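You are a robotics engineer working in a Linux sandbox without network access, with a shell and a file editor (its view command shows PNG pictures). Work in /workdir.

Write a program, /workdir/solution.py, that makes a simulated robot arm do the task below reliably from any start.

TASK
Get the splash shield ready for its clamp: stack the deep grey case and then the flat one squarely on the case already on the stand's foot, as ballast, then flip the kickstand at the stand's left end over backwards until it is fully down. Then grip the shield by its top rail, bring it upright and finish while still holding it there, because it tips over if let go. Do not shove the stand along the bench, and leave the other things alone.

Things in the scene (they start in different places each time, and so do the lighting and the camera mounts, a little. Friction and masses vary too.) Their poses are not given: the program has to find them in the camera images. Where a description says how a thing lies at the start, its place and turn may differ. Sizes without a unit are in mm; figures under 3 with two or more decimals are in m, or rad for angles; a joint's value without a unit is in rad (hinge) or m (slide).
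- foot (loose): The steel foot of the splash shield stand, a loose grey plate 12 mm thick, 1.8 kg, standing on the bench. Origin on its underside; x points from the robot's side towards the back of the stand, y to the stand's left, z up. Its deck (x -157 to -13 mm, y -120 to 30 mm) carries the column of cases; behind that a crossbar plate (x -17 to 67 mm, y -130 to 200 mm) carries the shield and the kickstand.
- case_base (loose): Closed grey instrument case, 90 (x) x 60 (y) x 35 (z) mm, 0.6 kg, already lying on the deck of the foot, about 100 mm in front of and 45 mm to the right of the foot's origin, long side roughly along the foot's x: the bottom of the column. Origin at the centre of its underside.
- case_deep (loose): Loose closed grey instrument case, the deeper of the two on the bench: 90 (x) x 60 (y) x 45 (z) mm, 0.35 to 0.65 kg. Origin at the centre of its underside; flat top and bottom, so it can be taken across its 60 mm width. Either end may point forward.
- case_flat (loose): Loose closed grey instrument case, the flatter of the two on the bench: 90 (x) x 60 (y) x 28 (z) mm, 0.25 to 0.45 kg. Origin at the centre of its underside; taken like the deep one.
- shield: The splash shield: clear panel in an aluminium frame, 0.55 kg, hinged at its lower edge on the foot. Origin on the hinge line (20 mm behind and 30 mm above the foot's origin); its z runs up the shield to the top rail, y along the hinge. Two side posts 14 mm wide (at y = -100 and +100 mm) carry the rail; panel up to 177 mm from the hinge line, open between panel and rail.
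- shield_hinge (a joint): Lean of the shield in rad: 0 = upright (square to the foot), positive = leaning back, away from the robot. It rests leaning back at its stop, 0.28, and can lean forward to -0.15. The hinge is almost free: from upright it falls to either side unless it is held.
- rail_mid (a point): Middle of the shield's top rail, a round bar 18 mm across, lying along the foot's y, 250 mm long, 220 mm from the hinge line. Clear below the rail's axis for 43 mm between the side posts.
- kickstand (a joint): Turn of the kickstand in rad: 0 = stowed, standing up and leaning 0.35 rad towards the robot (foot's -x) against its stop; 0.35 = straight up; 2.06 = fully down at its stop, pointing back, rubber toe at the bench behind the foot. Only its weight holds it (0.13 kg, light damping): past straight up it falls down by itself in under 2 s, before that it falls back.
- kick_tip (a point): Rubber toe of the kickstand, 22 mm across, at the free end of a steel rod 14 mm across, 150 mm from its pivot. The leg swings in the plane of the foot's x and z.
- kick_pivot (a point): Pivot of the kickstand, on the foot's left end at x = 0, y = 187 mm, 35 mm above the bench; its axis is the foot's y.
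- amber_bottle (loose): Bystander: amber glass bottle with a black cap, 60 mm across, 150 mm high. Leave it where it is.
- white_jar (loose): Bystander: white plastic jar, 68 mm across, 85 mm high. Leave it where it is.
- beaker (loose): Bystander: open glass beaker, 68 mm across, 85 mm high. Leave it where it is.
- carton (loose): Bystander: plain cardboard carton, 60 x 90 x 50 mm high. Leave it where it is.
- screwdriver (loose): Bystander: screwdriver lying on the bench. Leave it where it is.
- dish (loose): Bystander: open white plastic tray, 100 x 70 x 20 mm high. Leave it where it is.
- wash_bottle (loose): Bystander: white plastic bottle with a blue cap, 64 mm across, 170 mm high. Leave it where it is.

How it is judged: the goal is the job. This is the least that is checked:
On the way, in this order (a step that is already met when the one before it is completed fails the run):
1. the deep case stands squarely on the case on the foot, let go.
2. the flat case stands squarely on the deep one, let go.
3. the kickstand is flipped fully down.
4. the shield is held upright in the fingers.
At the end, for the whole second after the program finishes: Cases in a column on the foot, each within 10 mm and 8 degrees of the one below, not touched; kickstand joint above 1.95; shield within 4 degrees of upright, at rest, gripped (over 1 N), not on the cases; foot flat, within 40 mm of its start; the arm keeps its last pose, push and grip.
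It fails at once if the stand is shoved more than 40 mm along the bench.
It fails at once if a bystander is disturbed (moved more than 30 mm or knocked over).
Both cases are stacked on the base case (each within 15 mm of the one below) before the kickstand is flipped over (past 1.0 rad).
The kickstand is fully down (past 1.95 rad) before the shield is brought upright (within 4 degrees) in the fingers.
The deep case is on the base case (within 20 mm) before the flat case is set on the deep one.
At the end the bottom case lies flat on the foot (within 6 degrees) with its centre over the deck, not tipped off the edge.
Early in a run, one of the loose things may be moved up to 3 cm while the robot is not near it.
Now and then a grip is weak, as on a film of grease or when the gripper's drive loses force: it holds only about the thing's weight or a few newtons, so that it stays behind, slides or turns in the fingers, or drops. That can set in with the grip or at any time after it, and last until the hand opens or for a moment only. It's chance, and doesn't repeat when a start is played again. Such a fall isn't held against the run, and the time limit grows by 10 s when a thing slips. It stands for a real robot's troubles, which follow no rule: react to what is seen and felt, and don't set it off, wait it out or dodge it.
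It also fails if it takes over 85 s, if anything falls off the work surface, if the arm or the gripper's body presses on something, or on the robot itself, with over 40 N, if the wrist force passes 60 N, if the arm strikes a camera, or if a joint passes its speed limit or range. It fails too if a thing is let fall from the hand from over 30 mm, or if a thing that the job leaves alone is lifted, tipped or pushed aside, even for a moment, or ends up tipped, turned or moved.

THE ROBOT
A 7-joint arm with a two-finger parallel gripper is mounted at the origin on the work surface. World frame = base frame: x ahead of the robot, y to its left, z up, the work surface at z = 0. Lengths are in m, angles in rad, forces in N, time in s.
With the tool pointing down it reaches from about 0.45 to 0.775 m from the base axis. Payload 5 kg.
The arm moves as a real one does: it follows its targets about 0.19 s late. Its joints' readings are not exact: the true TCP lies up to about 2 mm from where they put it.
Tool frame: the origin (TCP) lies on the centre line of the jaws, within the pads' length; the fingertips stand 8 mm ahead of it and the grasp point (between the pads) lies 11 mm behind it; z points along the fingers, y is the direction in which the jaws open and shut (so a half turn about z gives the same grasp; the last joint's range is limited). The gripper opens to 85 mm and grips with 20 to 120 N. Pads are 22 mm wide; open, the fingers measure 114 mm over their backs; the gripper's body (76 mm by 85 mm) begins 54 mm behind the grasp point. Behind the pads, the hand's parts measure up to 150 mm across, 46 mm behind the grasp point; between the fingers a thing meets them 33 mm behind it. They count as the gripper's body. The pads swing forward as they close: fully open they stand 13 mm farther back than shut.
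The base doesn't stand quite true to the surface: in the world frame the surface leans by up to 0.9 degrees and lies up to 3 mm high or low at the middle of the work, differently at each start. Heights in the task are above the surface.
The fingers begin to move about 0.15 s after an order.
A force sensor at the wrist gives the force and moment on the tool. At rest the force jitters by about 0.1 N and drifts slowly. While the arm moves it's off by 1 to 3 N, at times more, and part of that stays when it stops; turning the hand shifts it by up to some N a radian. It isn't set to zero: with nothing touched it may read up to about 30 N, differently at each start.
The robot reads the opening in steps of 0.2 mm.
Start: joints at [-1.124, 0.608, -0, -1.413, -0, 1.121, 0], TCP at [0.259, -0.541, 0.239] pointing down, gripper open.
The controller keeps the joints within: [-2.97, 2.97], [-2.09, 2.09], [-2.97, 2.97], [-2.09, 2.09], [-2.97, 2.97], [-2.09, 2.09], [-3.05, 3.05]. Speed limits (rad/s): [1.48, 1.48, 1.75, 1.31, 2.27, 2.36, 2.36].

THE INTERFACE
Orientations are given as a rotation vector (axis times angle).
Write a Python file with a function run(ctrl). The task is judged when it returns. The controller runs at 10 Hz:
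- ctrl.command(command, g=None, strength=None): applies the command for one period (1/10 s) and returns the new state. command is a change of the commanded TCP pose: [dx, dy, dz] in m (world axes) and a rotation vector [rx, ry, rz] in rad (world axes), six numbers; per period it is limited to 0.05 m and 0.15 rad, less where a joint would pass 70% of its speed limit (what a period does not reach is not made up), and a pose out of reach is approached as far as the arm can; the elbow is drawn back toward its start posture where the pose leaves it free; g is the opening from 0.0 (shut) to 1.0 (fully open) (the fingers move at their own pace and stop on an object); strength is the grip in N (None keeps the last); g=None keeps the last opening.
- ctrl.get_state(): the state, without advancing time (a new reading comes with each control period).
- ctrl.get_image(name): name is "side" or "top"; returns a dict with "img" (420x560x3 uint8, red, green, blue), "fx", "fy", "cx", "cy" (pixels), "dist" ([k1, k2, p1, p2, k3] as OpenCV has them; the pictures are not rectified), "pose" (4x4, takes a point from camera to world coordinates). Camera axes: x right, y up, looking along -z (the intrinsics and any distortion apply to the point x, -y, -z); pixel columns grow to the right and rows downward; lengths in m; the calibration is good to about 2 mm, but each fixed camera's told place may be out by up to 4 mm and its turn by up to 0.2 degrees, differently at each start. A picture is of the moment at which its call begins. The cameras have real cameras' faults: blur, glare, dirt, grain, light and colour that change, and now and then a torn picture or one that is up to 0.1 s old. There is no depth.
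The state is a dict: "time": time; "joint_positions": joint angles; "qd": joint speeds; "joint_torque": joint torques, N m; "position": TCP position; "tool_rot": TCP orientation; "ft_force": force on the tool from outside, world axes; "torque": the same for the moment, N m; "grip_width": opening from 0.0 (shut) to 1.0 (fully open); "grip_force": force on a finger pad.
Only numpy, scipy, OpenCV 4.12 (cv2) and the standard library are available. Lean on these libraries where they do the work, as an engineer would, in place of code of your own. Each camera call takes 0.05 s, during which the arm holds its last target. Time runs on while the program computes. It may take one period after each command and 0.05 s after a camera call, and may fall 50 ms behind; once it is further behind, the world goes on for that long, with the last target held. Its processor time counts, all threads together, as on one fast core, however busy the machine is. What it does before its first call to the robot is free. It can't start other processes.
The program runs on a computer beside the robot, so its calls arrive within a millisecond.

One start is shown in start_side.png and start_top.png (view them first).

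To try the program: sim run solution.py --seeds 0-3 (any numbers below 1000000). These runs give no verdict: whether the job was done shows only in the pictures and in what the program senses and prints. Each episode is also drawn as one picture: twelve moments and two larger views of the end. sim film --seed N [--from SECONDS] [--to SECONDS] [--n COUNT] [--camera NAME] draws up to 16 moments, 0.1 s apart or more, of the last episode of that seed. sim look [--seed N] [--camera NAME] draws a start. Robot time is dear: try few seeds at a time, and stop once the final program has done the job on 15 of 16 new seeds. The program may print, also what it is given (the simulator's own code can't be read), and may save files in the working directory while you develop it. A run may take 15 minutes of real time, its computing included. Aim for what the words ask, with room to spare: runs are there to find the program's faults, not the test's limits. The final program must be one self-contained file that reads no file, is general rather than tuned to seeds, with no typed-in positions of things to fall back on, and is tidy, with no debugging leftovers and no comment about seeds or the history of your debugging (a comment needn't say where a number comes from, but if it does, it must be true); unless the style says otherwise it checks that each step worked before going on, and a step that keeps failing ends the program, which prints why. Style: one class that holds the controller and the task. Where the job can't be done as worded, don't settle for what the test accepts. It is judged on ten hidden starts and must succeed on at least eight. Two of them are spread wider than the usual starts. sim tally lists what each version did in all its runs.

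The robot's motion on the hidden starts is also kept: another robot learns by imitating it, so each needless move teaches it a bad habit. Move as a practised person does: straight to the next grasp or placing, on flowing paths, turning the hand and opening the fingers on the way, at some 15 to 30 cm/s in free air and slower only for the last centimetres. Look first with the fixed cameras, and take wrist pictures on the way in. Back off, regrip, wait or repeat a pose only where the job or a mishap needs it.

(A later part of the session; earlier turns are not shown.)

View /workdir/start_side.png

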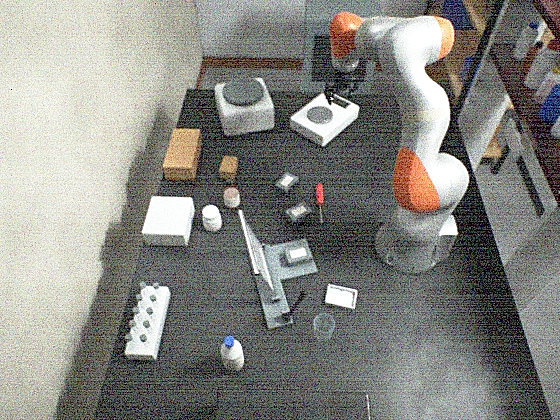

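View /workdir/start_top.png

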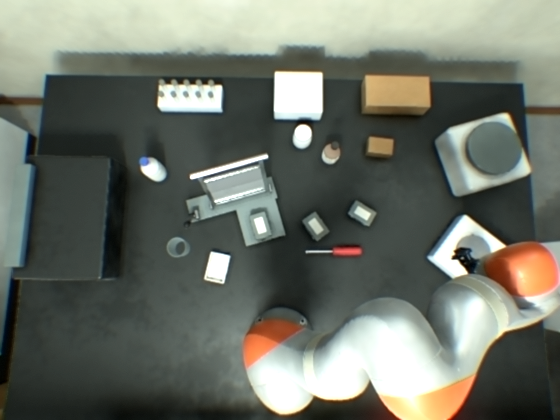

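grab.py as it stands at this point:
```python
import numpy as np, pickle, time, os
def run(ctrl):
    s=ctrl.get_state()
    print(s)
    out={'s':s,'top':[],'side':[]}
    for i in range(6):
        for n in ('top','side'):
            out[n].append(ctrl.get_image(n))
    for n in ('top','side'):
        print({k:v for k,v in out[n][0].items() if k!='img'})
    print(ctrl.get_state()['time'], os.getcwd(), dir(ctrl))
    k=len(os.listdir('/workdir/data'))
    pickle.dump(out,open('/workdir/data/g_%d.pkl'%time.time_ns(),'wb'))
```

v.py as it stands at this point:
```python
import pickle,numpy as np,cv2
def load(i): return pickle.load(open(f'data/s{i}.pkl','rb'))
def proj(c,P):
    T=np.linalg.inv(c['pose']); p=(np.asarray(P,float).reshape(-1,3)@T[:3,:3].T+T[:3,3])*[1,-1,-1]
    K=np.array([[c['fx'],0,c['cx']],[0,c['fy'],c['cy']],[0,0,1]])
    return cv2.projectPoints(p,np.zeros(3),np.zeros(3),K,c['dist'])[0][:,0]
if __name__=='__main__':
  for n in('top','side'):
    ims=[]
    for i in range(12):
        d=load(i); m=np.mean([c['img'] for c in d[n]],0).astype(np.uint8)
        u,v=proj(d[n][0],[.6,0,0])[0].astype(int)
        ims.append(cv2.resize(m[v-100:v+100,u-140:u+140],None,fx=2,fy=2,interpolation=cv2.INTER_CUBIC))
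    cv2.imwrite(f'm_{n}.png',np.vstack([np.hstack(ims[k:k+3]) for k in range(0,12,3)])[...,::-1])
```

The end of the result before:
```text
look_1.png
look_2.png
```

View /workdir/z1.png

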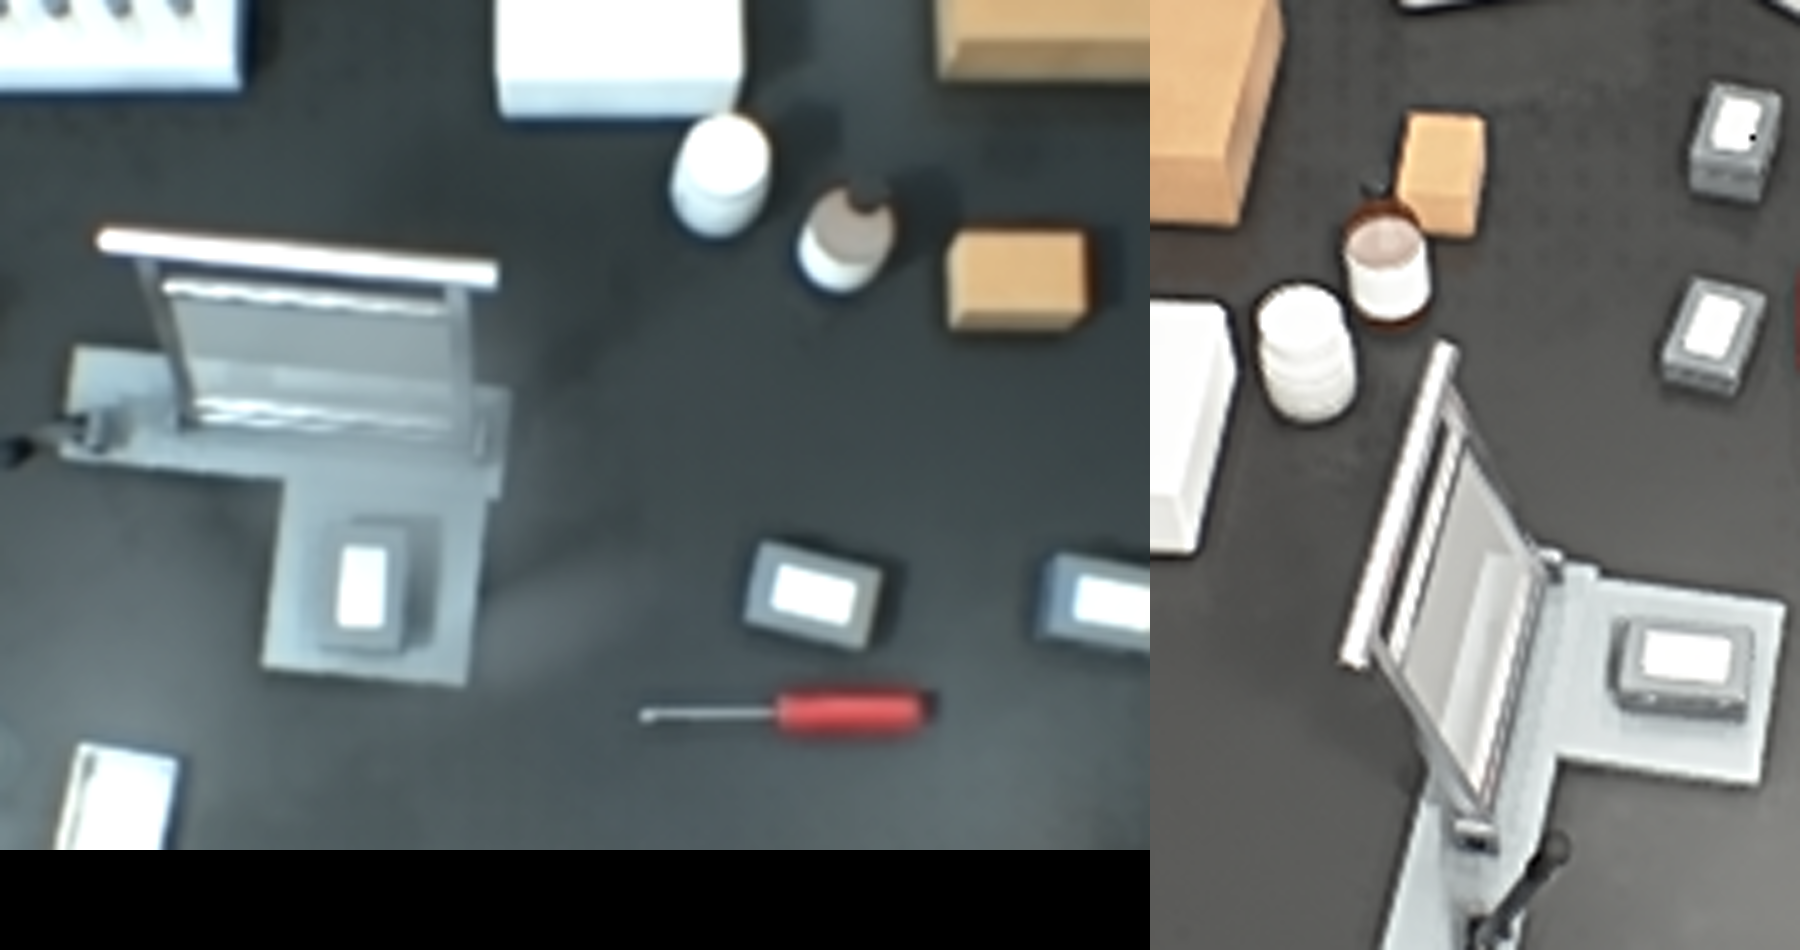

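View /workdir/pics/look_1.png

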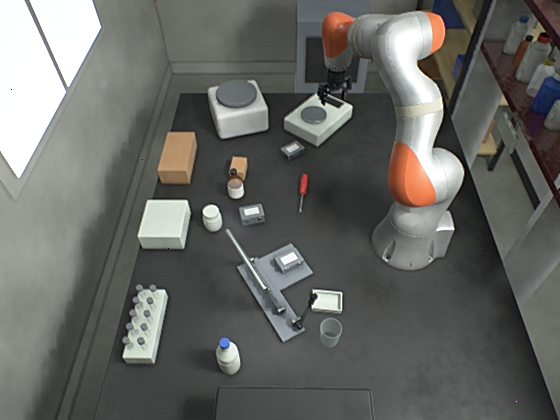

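```bash
cd /workdir; mkdir -p raw; cat > grab.py <<'E'
import numpy as np, pickle, time, os
def run(ctrl):
    out={'s':ctrl.get_state(),'top':[],'side':[]}
    for i in range(4):
        for n in ('top','side'):
            out[n].append(ctrl.get_image(n))
    f='/workdir/raw/g_%d.pkl'%time.time_ns()
    pickle.dump(out,open(f,'wb')); print('FILE',f)
E
sim run grab.py --seeds 12-47 | awk '/^seed/{s=$2; sub(":","",s)} /FILE/{system("mv "$2" data/s"s".pkl")}'; ls data | wc -l
python3 - <<'E'
from v import *
for i in range(48):
    d=load(i); o=[]
    for n in('top','side'):
        a=np.array([c['img'].mean(2) for c in d[n]]); m=np.median(a,0)
        o.append('%s %3d '%(n,m[150:280,200:380].mean())+' '.join('%.1f/%.1f'%(np.std(x-m),np.abs(cv2.GaussianBlur(x-m,(0,0),2)).max()) for x in a[:4]))
    print(i,*o)
E
```

```text
48
0 top 126 0.5/0.9 0.5/0.8 0.9/3.1 0.5/0.8 side  75 1.6/6.7 2.8/13.1 3.6/18.4 2.9/12.4
1 top 105 0.5/0.5 0.5/0.4 0.5/0.6 0.5/0.5 side 105 1.4/6.8 0.8/3.6 1.1/5.0 0.8/2.7
2 top  80 4.3/11.2 4.5/10.3 4.6/9.5 4.6/13.5 side 106 0.7/0.9 0.7/3.1 0.7/0.8 0.7/0.8
3 top 102 1.2/2.6 1.3/2.3 1.3/2.7 1.2/2.1 side  79 2.9/4.6 2.6/2.2 2.7/3.0 2.6/2.8
4 top 128 0.5/0.6 0.6/1.0 0.5/0.5 0.5/0.6 side 143 5.3/5.1 5.3/11.8 5.2/4.7 5.5/20.7
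5 top  95 3.2/12.6 4.2/12.6 4.6/18.8 4.7/16.2 side  68 11.8/8.8 11.9/7.9 12.3/9.6 12.0/9.2
6 top 101 5.3/11.5 6.2/15.5 6.2/18.6 6.9/20.4 side  43 3.6/15.9 3.8/15.9 4.4/15.4 4.5/20.9
7 top 104 0.8/2.2 1.0/3.7 1.0/2.4 0.8/2.1 side 148 3.1/5.5 3.3/8.7 3.5/6.7 3.7/7.0
8 top  75 5.1/13.9 6.1/19.5 8.4/20.0 7.3/20.2 side 138 1.9/1.4 1.9/2.1 2.0/2.1 1.9/1.4
9 top 162 6.3/12.4 6.6/17.4 6.4/18.3 6.4/13.6 side 121 1.4/5.1 1.4/5.9 1.2/3.8 1.2/2.8
10 top 104 1.2/2.7 1.1/2.3 1.2/3.1 1.1/3.6 side  69 4.0/13.2 5.0/16.3 6.2/18.7 6.3/23.6
11 top 192 15.2/56.9 20.7/42.5 23.1/49.0 22.6/47.7 side 136 15.0/39.0 19.3/44.2 23.6/48.1 23.5/49.0
12 top  98 1.5/4.1 1.0/2.2 1.5/4.1 1.0/2.4 side 148 11.2/32.0 6.6/19.3 6.1/15.1 10.3/25.6
13 top  90 3.2/6.5 3.2/7.3 3.2/5.9 3.5/6.9 side  64 0.8/1.0 0.8/1.0 0.8/0.5 0.8/0.7
14 top 113 15.6/41.0 9.2/24.1 8.9/22.3 14.8/42.6 side 127 4.0/4.2 3.9/2.9 3.8/3.1 4.0/4.4
15 top 114 0.9/1.9 0.9/2.1 0.9/1.6 0.9/1.5 side 143 2.5/5.9 1.6/2.8 1.7/3.8 2.7/7.4
16 top  95 3.4/6.1 3.4/8.9 3.4/7.9 3.6/8.7 side 172 3.8/3.5 3.8/3.5 3.8/3.7 3.7/3.4
17 top 117 4.8/12.1 2.7/6.3 2.9/5.7 4.5/12.0 side 114 14.4/9.2 14.2/9.2 14.3/9.8 14.4/11.4
18 top 155 1.1/3.1 1.1/2.1 1.1/3.2 1.1/2.9 side 136 4.0/4.4 4.1/4.4 4.0/4.4 4.1/4.4
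19 top 100 0.5/0.4 0.5/0.4 0.5/0.4 0.5/0.9 side 170 0.5/1.1 0.7/2.3 0.9/3.0 0.7/2.0
20 top  96 24.5/81.7 15.0/38.7 15.8/37.3 21.7/75.3 side  84 0.6/0.5 0.7/4.8 1.1/4.4 0.7/1.0
21 top 115 1.2/2.8 0.9/3.0 0.9/2.2 1.4/5.3 side  68 11.7/6.2 11.4/7.6 11.3/9.6 11.6/6.8
22 top 115 17.5/50.8 11.6/28.2 11.2/28.3 19.4/48.8 side 123 1.2/3.5 0.7/1.6 0.8/1.6 2.1/9.2
23 top 104 0.5/0.3 0.5/0.4 0.5/0.4 0.5/0.4 side 131 4.8/7.2 4.9/7.5 4.5/3.9 4.8/5.1
24 top  75 0.6/1.5 0.5/0.5 0.5/0.5 0.5/0.5 side  62 3.2/17.3 2.2/13.8 3.1/17.4 3.7/20.2
25 top 110 2.8/5.5 2.7/5.4 2.9/7.2 3.1/7.0 side 125 10.2/26.5 6.0/14.7 6.1/14.3 10.2/26.1
26 top  98 0.5/0.6 0.5/0.8 0.5/1.2 0.7/3.0 side 152 1.6/6.1 1.1/4.8 1.1/5.9 1.4/4.9
27 top  99 4.5/11.5 2.5/6.0 2.6/6.1 4.3/12.2 side 126 8.0/13.1 6.8/11.6 6.7/8.2 8.2/15.2
28 top  80 1.4/5.2 0.8/1.7 0.9/2.6 1.5/7.2 side 140 1.5/6.4 1.0/3.5 2.6/12.7 1.4/4.9
29 top  95 0.6/2.2 0.5/0.7 0.5/0.6 0.5/0.5 side 161 10.1/25.3 6.1/14.4 5.9/11.2 9.8/25.3
30 top  94 6.6/18.3 4.0/13.4 4.2/10.0 6.8/28.9 side 167 0.6/0.3 0.6/0.5 0.6/1.4 0.6/0.4
31 top  86 4.4/8.4 4.2/8.6 4.2/8.8 4.2/7.4 side 180 0.7/9.2 1.8/26.1 0.7/9.3 2.1/19.2
32 top  71 8.3/25.8 5.1/13.4 4.9/12.4 8.6/28.2 side 108 4.4/12.6 2.8/5.6 2.8/5.6 4.4/13.5
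33 top 103 2.6/9.0 1.7/4.8 1.6/5.1 2.8/8.0 side 129 16.1/48.0 10.1/20.9 9.7/20.7 16.2/35.1
34 top 105 1.9/6.6 1.4/5.5 1.3/4.0 2.0/5.4 side 101 0.6/1.1 1.7/7.9 0.6/0.7 0.6/0.6
35 top 104 4.9/13.6 2.9/6.9 3.5/9.5 5.0/20.3 side 114 0.6/1.1 1.0/3.5 0.5/0.8 0.6/1.3
36 top 117 1.2/3.6 1.0/3.5 0.9/2.4 1.2/2.6 side 110 0.6/1.4 0.6/1.1 1.6/6.8 0.6/0.7
37 top 139 2.1/6.4 1.4/3.0 1.4/3.2 2.1/7.2 side  97 7.2/18.7 6.9/25.5 6.5/21.4 6.5/13.8
38 top  97 1.0/3.6 0.5/0.9 0.4/0.7 0.5/1.1 side 139 1.2/2.7 0.9/1.8 0.9/1.5 1.2/2.9
39 top 126 0.8/2.4 0.6/1.3 0.5/0.8 0.4/0.7 side  95 2.6/3.3 2.4/2.1 2.4/2.2 2.6/3.3
40 top 110 0.6/1.0 0.6/1.0 0.4/0.3 0.4/0.4 side  85 1.4/1.1 1.4/1.1 1.8/4.0 1.4/1.2
41 top 125 3.3/10.4 1.8/6.3 1.9/6.6 3.0/9.3 side 123 1.8/6.6 1.2/2.9 2.8/12.4 1.9/5.7
42 top  87 0.6/2.0 0.8/2.3 0.6/1.2 0.6/1.1 side 128 27.8/16.8 27.3/18.7 28.2/16.3 27.2/17.9
43 top 110 13.7/58.9 8.9/21.3 8.6/20.9 15.4/39.5 side 120 7.0/18.8 4.9/9.1 5.0/8.8 7.2/18.3
44 top 102 1.4/3.3 1.0/1.9 1.0/2.3 1.3/3.2 side 104 2.3/9.2 1.7/4.9 1.4/4.3 1.6/4.6
45 top 145 11.7/30.0 6.8/17.6 6.8/19.3 11.2/30.2 side 111 5.2/12.9 3.2/6.7 3.2/6.8 5.3/13.0
46 top  79 6.2/20.6 3.6/11.2 3.6/9.6 5.7/19.8 side 101 2.4/13.4 2.1/11.5 0.5/0.8 0.5/0.8
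47 top  63 0.5/1.2 0.5/0.6 0.9/3.2 0.5/0.9 side 109 0.7/1.0 0.6/0.7 0.6/1.1 0.7/1.1
```

```bash
cd /workdir; python3 - <<'E'
from v import *
rows=[]
for i,n in((11,'top'),(20,'top'),(43,'top'),(42,'side'),(33,'side')):
    d=load(i);u,v=proj(d[n][0],[.6,-.05,0])[0].astype(int)
    rows.append(np.hstack([cv2.resize(c['img'][v-100:v+100,u-140:u+140],None,fx=1.5,fy=1.5) for c in d[n][:4]]))
cv2.imwrite('a.png',np.vstack(rows)[...,::-1])
ims=[]
for i in range(12,48):
    d=load(i);c=d['top'][0];u,v=proj(c,[.58,-.07,0])[0].astype(int)
    ims.append(c['img'][v-90:v+80,u-140:u+140])
cv2.imwrite('b.png',np.vstack([np.hstack(ims[k:k+6]) for k in range(0,36,6)])[...,::-1])
E
```

View /workdir/a.png

View /workdir/b.png

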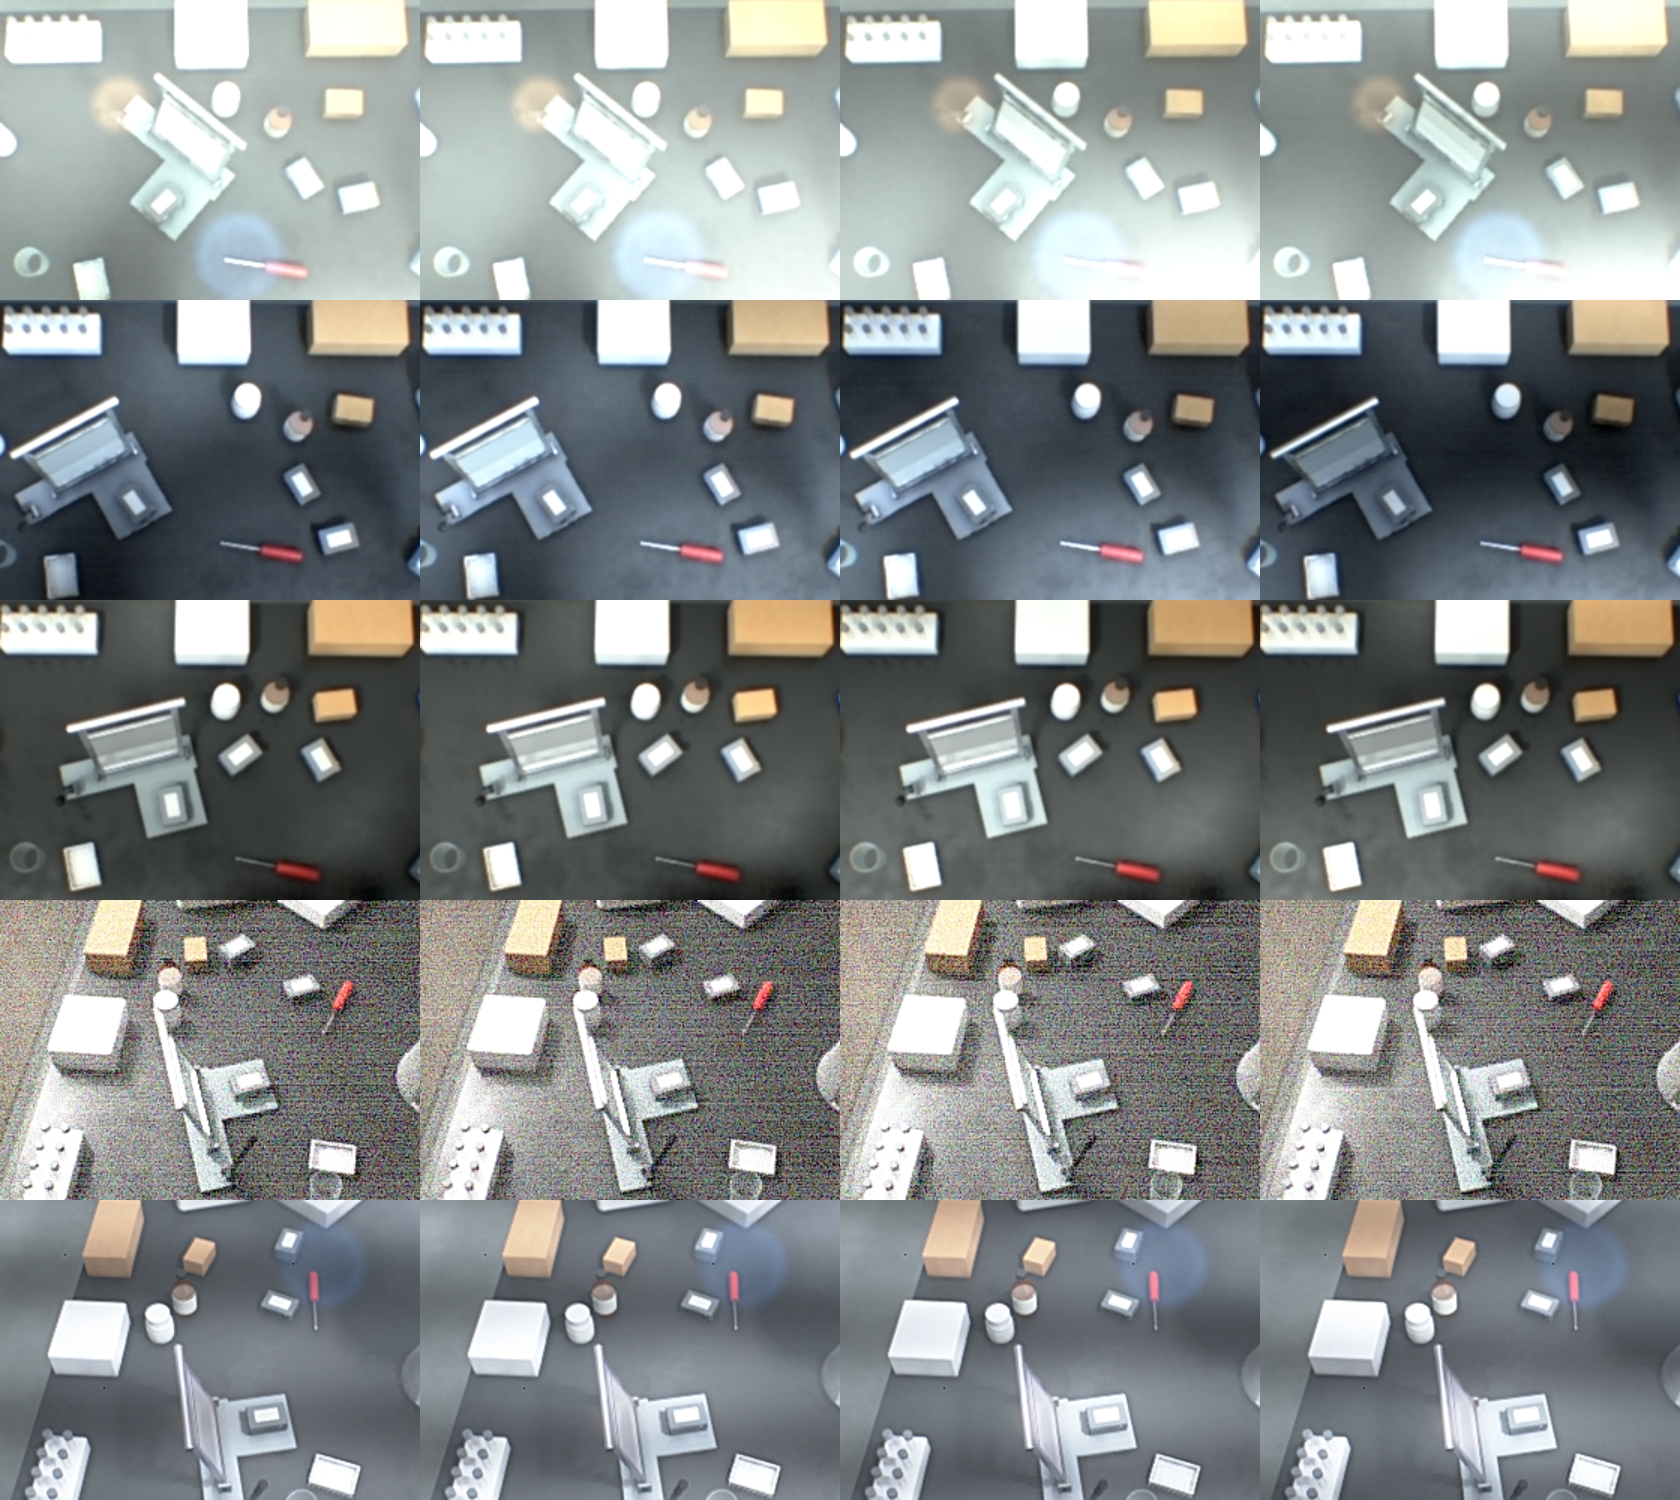

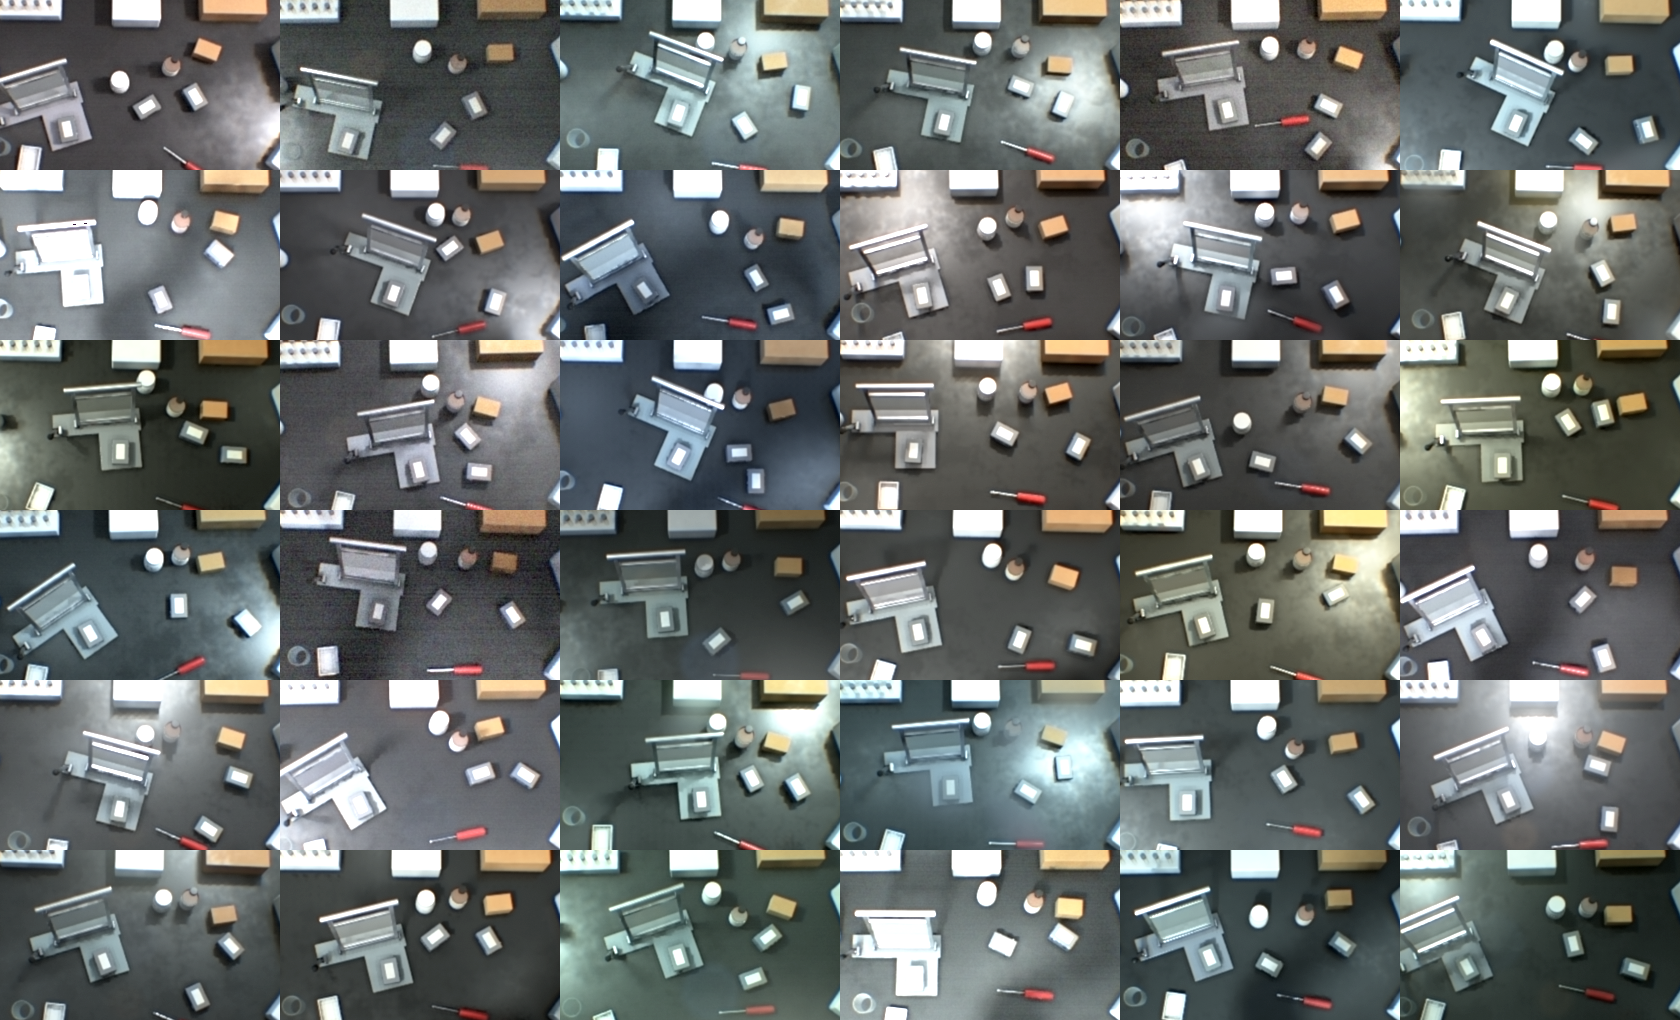

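```bash
cd /workdir; cat > vis.py <<'E'
import cv2, numpy as np
from scipy.optimize import least_squares, minimize
from scipy.ndimage import map_coordinates
from scipy.special import expit
cv2.setNumThreads(1)
CASE=np.array([.090,.060]); LABEL=np.array([.054,.032])
CELL=.003
CORN=np.array([[1,1],[-1,1],[-1,-1],[1,-1]])/2
def rot2(a): return np.array([[np.cos(a),-np.sin(a)],[np.sin(a),np.cos(a)]])
def place(pose,p):
    p=np.array(p,float); p[...,:2]=p[...,:2]@rot2(pose[2]).T+pose[:2]; return p
def at_height(xy,z): return np.column_stack([xy,np.full(len(xy),z)])
def project(v,P):
    p=(np.asarray(P)-v['pose'][:3,3])@v['pose'][:3,:3]
    x,y=p[...,0]/-p[...,2],p[...,1]/p[...,2]
    k1,k2,_,_,k3=v['dist']; r=x*x+y*y; s=1+r*(k1+r*(k2+r*k3))
    return np.stack([v['fx']*x*s+v['cx'],v['fy']*y*s+v['cy']],-1)
def make_view(shots):
    v=dict(shots[0]); a=np.array([s['img'] for s in shots],np.float32)
    v['img']=a.mean(0); g=v['img'].mean(2); v['grey']=g
    v['noise']=float(np.median(np.abs(g-cv2.blur(g,(3,3)))[::3,::3]))*1.5
    v['soft']=cv2.GaussianBlur(g,(0,0),.7)
    return v
def rectify(v,img,lo,shape,z):
    gx,gy=np.meshgrid(lo[0]+CELL*np.arange(shape[1]),lo[1]+CELL*np.arange(shape[0]))
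    uv=project(v,np.stack([gx,gy,np.full_like(gx,z)],-1)).astype(np.float32)
    return cv2.remap(img,uv,None,cv2.INTER_LINEAR,borderMode=cv2.BORDER_REPLICATE)
def edges(img,noise):
    g=np.dstack([cv2.Sobel(img,cv2.CV_32F,1,0),cv2.Sobel(img,cv2.CV_32F,0,1)])/8
    m=(g**2).sum(2)
    return g/np.sqrt(.5*m+.5*cv2.GaussianBlur(m,(0,0),2)+(2+.6*noise)**2)[...,None]
def outline(poly):
    """points, inward normals of a CCW polygon"""
    P,N=[],[]
    for a,b in zip(poly,np.roll(poly,-1,0)):
        L=np.linalg.norm(b-a); n=max(int(L/CELL),1); t=(np.arange(n)[:,None]+.5)/n
        P.append(a+t*(b-a)); N.append(np.tile([-(b-a)[1]/L,(b-a)[0]/L],(n,1)))
    return np.vstack(P),np.vstack(N)
def template(shape,yaw,r):
    P,N=shape; R=rot2(yaw); p=P@R.T/CELL+r; n=N@R.T
    T=np.zeros((2*r+1,2*r+1,2),np.float32); i=np.floor(p).astype(int); f=p-i
    for dx in(0,1):
        for dy in(0,1):
            np.add.at(T,(i[:,1]+dy,i[:,0]+dx),n*(np.abs(1-dx-f[:,0])*np.abs(1-dy-f[:,1]))[:,None])
    return T/len(P)
def scores(v,layers,lo,hi,yaws):
    n=np.round((np.array(hi)-lo)/CELL).astype(int)+1
    S=np.zeros((len(yaws),n[1],n[0]),np.float32)
    for shape,z,w in layers:
        r=int(np.linalg.norm(shape[0],axis=1).max()/CELL)+2
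        E=edges(rectify(v,v['soft'],np.array(lo)-r*CELL,(n[1]+2*r,n[0]+2*r),z),v['noise']).astype(np.float32)
        for k,a in enumerate(yaws): S[k]+=w*cv2.matchTemplate(E,template(shape,a,r),cv2.TM_CCORR)
    return S
def peak(S,lo,yaws):
    k,j,i=np.unravel_index(S.argmax(),S.shape); return np.array([lo[0]+i*CELL,lo[1]+j*CELL,yaws[k]]),float(S[k,j,i])
PLATE=np.array([[67,200],[-17,200],[-17,30],[-157,30],[-157,-120],[-17,-120],[-17,-130],[67,-130]])/1e3
RAILX,RAILZ=.02+.22*np.sin(.28),.03+.22*np.cos(.28)
STAND=[(outline(PLATE),.010,.7),(outline(CORN*[.019,.25]+[RAILX,0]),RAILZ,.3)]
def case_layers(top): return [(outline(CORN*LABEL),top,.55),(outline(CORN*CASE),top,.45)]
def cover(poly,pix,blur):
    e=np.roll(poly,-1,0)-poly; n=np.column_stack([-e[:,1],e[:,0]]); n/=np.linalg.norm(n,axis=1)[:,None]+1e-9
    d=pix@n.T-(poly*n).sum(1); d*=np.sign((poly.mean(0)@n.T-(poly*n).sum(1)).sum())
    return expit(d*(1.7/blur)).prod(1)
def fit_case(v,pose,top,h,label=LABEL,blur=.9,dbg=False):
    box=np.vstack([at_height(CORN*CASE,top),at_height(CORN*CASE,top-h),at_height(CORN*label,top)])
    uv=project(v,place(pose,box)); lo=np.floor(uv.min(0)-4).astype(int); hi=np.ceil(uv.max(0)+4).astype(int)
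    pix=np.mgrid[lo[0]:hi[0],lo[1]:hi[1]].reshape(2,-1).T
    hull=cv2.convexHull(uv.astype(np.float32))[:,0]
    pix=pix[cover(hull,pix,2)>.08]
    val=v['grey'][pix[:,1],pix[:,0]].astype(float)
    eye=rot2(-pose[2])@(v['pose'][:2,3]-pose[:2])
    faces=[[i,(i+1)%4,(i+1)%4+4,i+4] for i in range(4) if eye@(CORN[i]+CORN[(i+1)%4])>.12]
    faces=[[8,9,10,11],[0,1,2,3]]+faces
    ramp=np.column_stack([np.ones(len(pix)),(pix-pix.mean(0))/20])
    def res(p,full=False):
        uv=project(v,place(p,box))
        M=np.column_stack([cover(uv[f],pix,blur) for f in faces])
        A=np.column_stack([M,ramp*(1-M[:,1:].sum(1))[:,None],ramp[:,0]])[:,[*range(len(faces)),-3,-2,-1]]
        c=np.linalg.solve(A.T@A+1e-3*np.eye(A.shape[1]),A.T@val)
        return (A@c-val,c) if full else A@c-val
    r=least_squares(res,pose,x_scale=[.003,.003,.1],diff_step=None,max_nfev=10,xtol=1e-4,ftol=1e-3)
    e,c=res(r.x,True); sd=np.sqrt(np.diag(np.linalg.pinv(r.jac.T@r.jac))*np.mean(e**2))
    out=dict(pose=r.x,sd=sd,rms=np.sqrt(np.mean(e**2)),r2=1-np.mean(e**2)/val.var(),c=c)
    if dbg: out.update(pix=pix,val=val,model=val+e)
    return out
E
cat > t1.py <<'E'
from vis import *; from v import load; import time,pickle
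R={}
for i in range(48):
    d=load(i); V={n:make_view(d[n][:3]) for n in('top','side')}
    t=time.time()
    lo,hi=(.45,-.2),(.78,.32); yaws=np.radians(np.arange(-60,61,4))
    S={n:scores(V[n],STAND,lo,hi,yaws) for n in V}
    ft={n:peak(S[n],lo,yaws) for n in V}
    t1=time.time()-t
    foot=ft['top'][0]
    lo,hi=(.33,-.55),(.8,.05); yaws=np.radians(np.arange(0,180,10))
    S={n:scores(V[n],case_layers(.036),lo,hi,yaws) for n in V}
    k=np.ones((9,9),np.uint8)
    T=S['top']+np.array([cv2.dilate(s,k) for s in S['side']])
    b=place(foot,[-.1,-.045]); 
    def blank(p,r):
        i0,j0=np.round((p[:2]-lo)/CELL).astype(int); T[:,max(j0-r,0):max(j0+r,0),max(i0-r,0):max(i0+r,0)]=0
    blank(b,15); ps=[]
    for _ in range(4):
        p,s=peak(T,lo,yaws); ps.append((p,s)); blank(p,15)
    print(i,*[f"{np.round(ft[n][0],3)} {ft[n][1]:.2f}" for n in V],'|',*[f"{p[0]:.2f},{p[1]:.2f}:{s:.2f}" for p,s in ps],'%.2f %.2f'%(t1,time.time()-t))
    R[i]=(foot,ps)
pickle.dump(R,open('c.pkl','wb'))
E
python3 t1.py
```

```text
0 [0.495 0.208 0.559] 1.04 [0.498 0.199 0.559] 0.85 | 0.42,-0.48:2.07 0.58,-0.11:1.97 0.64,-0.35:0.88 0.64,-0.22:0.87 0.76 1.11
1 [ 0.564  0.172 -0.07 ] 0.96 [ 0.558  0.169 -0.07 ] 0.86 | 0.45,-0.40:2.07 0.46,-0.19:2.06 0.77,-0.12:0.90 0.47,-0.14:0.89 0.78 1.14
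2 [0.588 0.118 0.14 ] 1.02 [0.591 0.124 0.14 ] 0.74 | 0.56,-0.39:2.07 0.54,-0.20:2.02 0.57,0.04:1.09 0.75,-0.09:0.98 0.87 1.23
3 [ 0.609 -0.002 -0.279] 0.90 [ 0.606 -0.005 -0.349] 0.71 | 0.49,-0.28:2.06 0.43,-0.42:2.04 0.44,-0.38:0.97 0.56,-0.06:0.94 0.71 1.02
4 [ 0.606  0.049 -0.14 ] 0.98 [ 0.609  0.049 -0.14 ] 0.70 | 0.40,-0.21:1.83 0.48,-0.30:1.79 0.58,-0.02:0.95 0.58,0.03:0.87 0.79 1.13
5 [ 0.612  0.085 -0.279] 0.96 [ 0.615  0.091 -0.209] 0.76 | 0.52,-0.27:2.01 0.50,-0.10:1.99 0.64,0.02:1.01 0.71,-0.22:0.87 0.81 1.15
6 [0.576 0.205 0.209] 1.03 [0.582 0.205 0.209] 0.80 | 0.49,-0.11:2.07 0.48,-0.28:2.07 0.71,-0.31:0.92 0.72,-0.19:0.87 0.80 1.09
7 [0.543 0.277 0.14 ] 1.02 [0.546 0.274 0.14 ] 0.88 | 0.41,-0.30:1.88 0.52,-0.34:1.74 0.69,-0.25:0.96 0.70,-0.36:0.85 0.80 1.12
8 [ 0.513  0.148 -0.209] 1.00 [ 0.51   0.142 -0.209] 1.00 | 0.48,-0.35:2.06 0.47,-0.23:2.05 0.71,-0.39:0.86 0.72,-0.09:0.85 0.84 1.15
9 [0.504 0.211 0.419] 1.00 [0.498 0.22  0.419] 0.80 | 0.59,-0.39:1.48 0.35,-0.30:1.45 0.60,-0.35:0.91 0.73,-0.20:0.77 0.77 1.08
10 [0.492 0.193 0.349] 1.05 [0.489 0.196 0.349] 0.79 | 0.49,-0.16:2.04 0.52,-0.40:2.01 0.72,-0.11:0.85 0.70,-0.31:0.85 0.78 1.07
11 [ 0.57   0.037 -0.698] 0.92 [ 0.579  0.037 -0.698] 0.94 | 0.52,-0.28:1.47 0.47,-0.41:1.27 0.72,-0.36:0.89 0.64,0.05:0.79 0.73 1.05
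12 [0.507 0.277 0.349] 0.98 [0.507 0.277 0.349] 0.78 | 0.55,-0.27:1.62 0.51,-0.09:1.35 0.43,-0.54:0.86 0.45,-0.39:0.83 0.74 1.05
13 [ 0.504  0.217 -0.209] 0.97 [ 0.495  0.214 -0.209] 0.91 | 0.41,-0.15:2.13 0.52,-0.27:2.00 0.73,-0.09:1.03 0.72,-0.35:0.87 0.76 1.06
14 [ 0.597  0.022 -0.349] 1.01 [ 0.6    0.013 -0.349] 0.97 | 0.45,-0.23:1.85 0.56,-0.45:1.84 0.57,0.02:1.07 0.61,-0.06:0.88 0.82 1.18
15 [ 0.558  0.094 -0.209] 0.91 [ 0.555  0.094 -0.209] 0.71 | 0.59,-0.22:1.91 0.53,-0.37:1.56 0.76,-0.08:0.91 0.59,0.02:0.88 0.93 1.29
16 [0.594 0.118 0.14 ] 1.03 [0.603 0.115 0.14 ] 0.80 | 0.36,-0.27:1.92 0.51,-0.32:1.56 0.70,-0.38:0.85 0.46,-0.26:0.84 0.81 1.19
17 [ 0.564  0.025 -0.419] 1.06 [ 0.567  0.013 -0.419] 0.86 | 0.39,-0.22:2.03 0.43,-0.45:1.82 0.51,-0.04:0.96 0.53,0.01:0.81 0.78 1.15
18 [0.555 0.205 0.14 ] 0.82 [0.558 0.208 0.14 ] 0.76 | 0.43,-0.14:1.92 0.61,-0.36:1.45 0.73,-0.41:0.89 0.74,-0.36:0.87 0.77 1.06
19 [ 0.558  0.037 -0.349] 1.03 [ 0.564  0.028 -0.349] 0.92 | 0.42,-0.34:1.63 0.62,-0.18:1.47 0.58,-0.04:0.95 0.75,-0.23:0.86 0.90 1.24
20 [0.522 0.232 0.489] 0.97 [0.528 0.232 0.489] 0.89 | 0.51,-0.27:2.07 0.38,-0.36:2.00 0.71,-0.39:0.89 0.72,-0.13:0.88 0.58 0.84
21 [0.534 0.217 0.279] 0.88 [0.522 0.211 0.279] 0.72 | 0.47,-0.13:2.08 0.50,-0.26:2.04 0.70,-0.10:0.88 0.73,-0.19:0.85 0.67 0.92
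22 [ 0.543  0.076 -0.209] 0.97 [ 0.54   0.079 -0.209] 0.98 | 0.52,-0.15:1.99 0.45,-0.34:1.97 0.75,-0.21:0.95 0.57,0.00:0.92 0.81 1.18
23 [ 0.528  0.061 -0.349] 1.04 [ 0.522  0.061 -0.349] 1.00 | 0.39,-0.33:1.89 0.53,-0.30:1.81 0.54,-0.02:0.93 0.49,0.05:0.90 0.66 0.91
24 [0.585 0.061 0.07 ] 0.91 [0.594 0.049 0.14 ] 0.76 | 0.49,-0.41:2.07 0.57,-0.27:2.01 0.76,-0.09:0.97 0.65,-0.19:0.86 0.85 1.21
25 [0.525 0.007 0.14 ] 0.99 [0.525 0.01  0.14 ] 0.72 | 0.41,-0.28:2.01 0.55,-0.24:1.97 0.51,-0.07:1.08 0.50,-0.02:0.99 0.88 1.24
26 [ 0.579  0.019 -0.419] 0.93 [ 0.588  0.022 -0.349] 0.80 | 0.39,-0.27:2.01 0.49,-0.21:1.98 0.64,0.05:0.91 0.60,-0.04:0.90 0.67 0.95
27 [0.588 0.223 0.   ] 1.00 [0.579 0.223 0.   ] 0.91 | 0.56,-0.16:1.87 0.52,-0.43:1.86 0.73,-0.26:0.91 0.73,-0.36:0.85 0.70 1.02
28 [0.522 0.235 0.279] 0.99 [0.522 0.229 0.279] 0.78 | 0.46,-0.07:2.01 0.54,-0.43:1.89 0.68,-0.23:0.93 0.60,-0.00:0.84 0.87 1.22
29 [0.552 0.124 0.   ] 0.93 [0.549 0.127 0.   ] 0.90 | 0.60,-0.17:1.98 0.64,-0.30:1.92 0.76,-0.11:0.86 0.66,-0.40:0.80 0.87 1.22
30 [0.513 0.208 0.628] 0.97 [0.519 0.202 0.559] 0.62 | 0.55,-0.21:1.51 0.48,-0.46:1.16 0.53,-0.39:0.86 0.74,-0.22:0.83 0.86 1.20
31 [ 0.63   0.127 -0.14 ] 0.95 [ 0.618  0.118 -0.14 ] 0.77 | 0.57,-0.14:1.80 0.53,-0.42:1.55 0.74,-0.37:0.91 0.67,0.05:0.84 0.84 1.17
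32 [0.603 0.109 0.07 ] 1.00 [0.606 0.106 0.07 ] 0.93 | 0.42,-0.12:2.09 0.56,-0.42:2.05 0.58,0.05:1.03 0.69,-0.08:0.95 0.88 1.23
33 [0.54  0.223 0.209] 1.04 [0.534 0.223 0.209] 0.80 | 0.43,-0.21:2.10 0.42,-0.44:2.00 0.68,-0.35:0.87 0.66,-0.40:0.84 0.92 1.28
34 [0.561 0.205 0.279] 0.99 [0.555 0.208 0.279] 0.71 | 0.54,-0.09:2.05 0.60,-0.35:1.83 0.75,-0.06:0.87 0.74,-0.23:0.81 0.71 1.01
35 [0.513 0.229 0.419] 1.00 [0.51  0.226 0.419] 0.89 | 0.58,-0.22:2.05 0.36,-0.29:1.83 0.75,-0.08:0.92 0.67,-0.36:0.82 0.68 0.97
36 [ 0.54   0.028 -0.209] 0.82 [ 0.54   0.028 -0.209] 0.82 | 0.36,-0.32:2.06 0.56,-0.44:1.98 0.49,-0.03:1.16 0.51,0.03:1.12 0.69 0.98
37 [0.513 0.244 0.559] 1.01 [0.513 0.247 0.559] 0.87 | 0.56,-0.29:1.88 0.55,-0.46:1.88 0.67,-0.20:0.85 0.75,-0.33:0.85 0.71 0.99
38 [ 0.552 -0.011  0.07 ] 0.95 [ 0.549 -0.008  0.07 ] 0.74 | 0.55,-0.26:1.89 0.52,-0.43:1.87 0.53,-0.09:0.99 0.59,-0.34:0.86 0.71 0.99
39 [0.603 0.094 0.07 ] 1.00 [0.603 0.091 0.07 ] 0.60 | 0.49,-0.24:2.00 0.58,-0.39:1.46 0.58,0.02:0.89 0.76,-0.09:0.83 0.72 1.01
40 [0.552 0.247 0.07 ] 0.99 [0.561 0.25  0.07 ] 0.73 | 0.54,-0.15:2.06 0.46,-0.44:2.03 0.74,-0.10:0.86 0.65,-0.18:0.83 0.72 1.00
41 [0.537 0.13  0.419] 1.01 [0.543 0.118 0.419] 0.84 | 0.40,-0.32:1.97 0.59,-0.28:1.71 0.59,-0.33:0.91 0.53,0.02:0.88 0.70 1.00
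42 [0.576 0.139 0.349] 0.98 [0.579 0.139 0.349] 0.68 | 0.37,-0.28:1.80 0.56,-0.40:1.75 0.69,-0.38:0.89 0.56,0.03:0.77 0.74 1.06
43 [0.543 0.115 0.279] 1.06 [0.546 0.112 0.279] 0.67 | 0.58,-0.32:1.99 0.59,-0.12:1.98 0.54,0.03:0.99 0.72,-0.21:0.89 0.84 1.15
44 [0.597 0.088 0.279] 0.92 [0.6   0.088 0.349] 0.73 | 0.43,-0.25:2.06 0.58,-0.32:1.96 0.76,-0.12:1.03 0.65,-0.21:0.92 0.81 1.10
45 [0.531 0.211 0.   ] 0.97 [0.528 0.214 0.   ] 0.94 | 0.59,-0.38:1.79 0.56,-0.15:1.60 0.70,-0.37:0.85 0.70,-0.26:0.80 0.80 1.16
46 [0.585 0.199 0.349] 1.00 [0.591 0.205 0.349] 0.73 | 0.48,-0.10:2.12 0.56,-0.37:2.08 0.74,-0.34:1.01 0.65,-0.23:0.85 0.85 1.19
47 [0.555 0.283 0.419] 0.88 [0.549 0.28  0.419] 0.79 | 0.56,-0.19:1.98 0.46,-0.41:1.96 0.69,-0.24:0.98 0.70,-0.14:0.90 0.87 1.22
```

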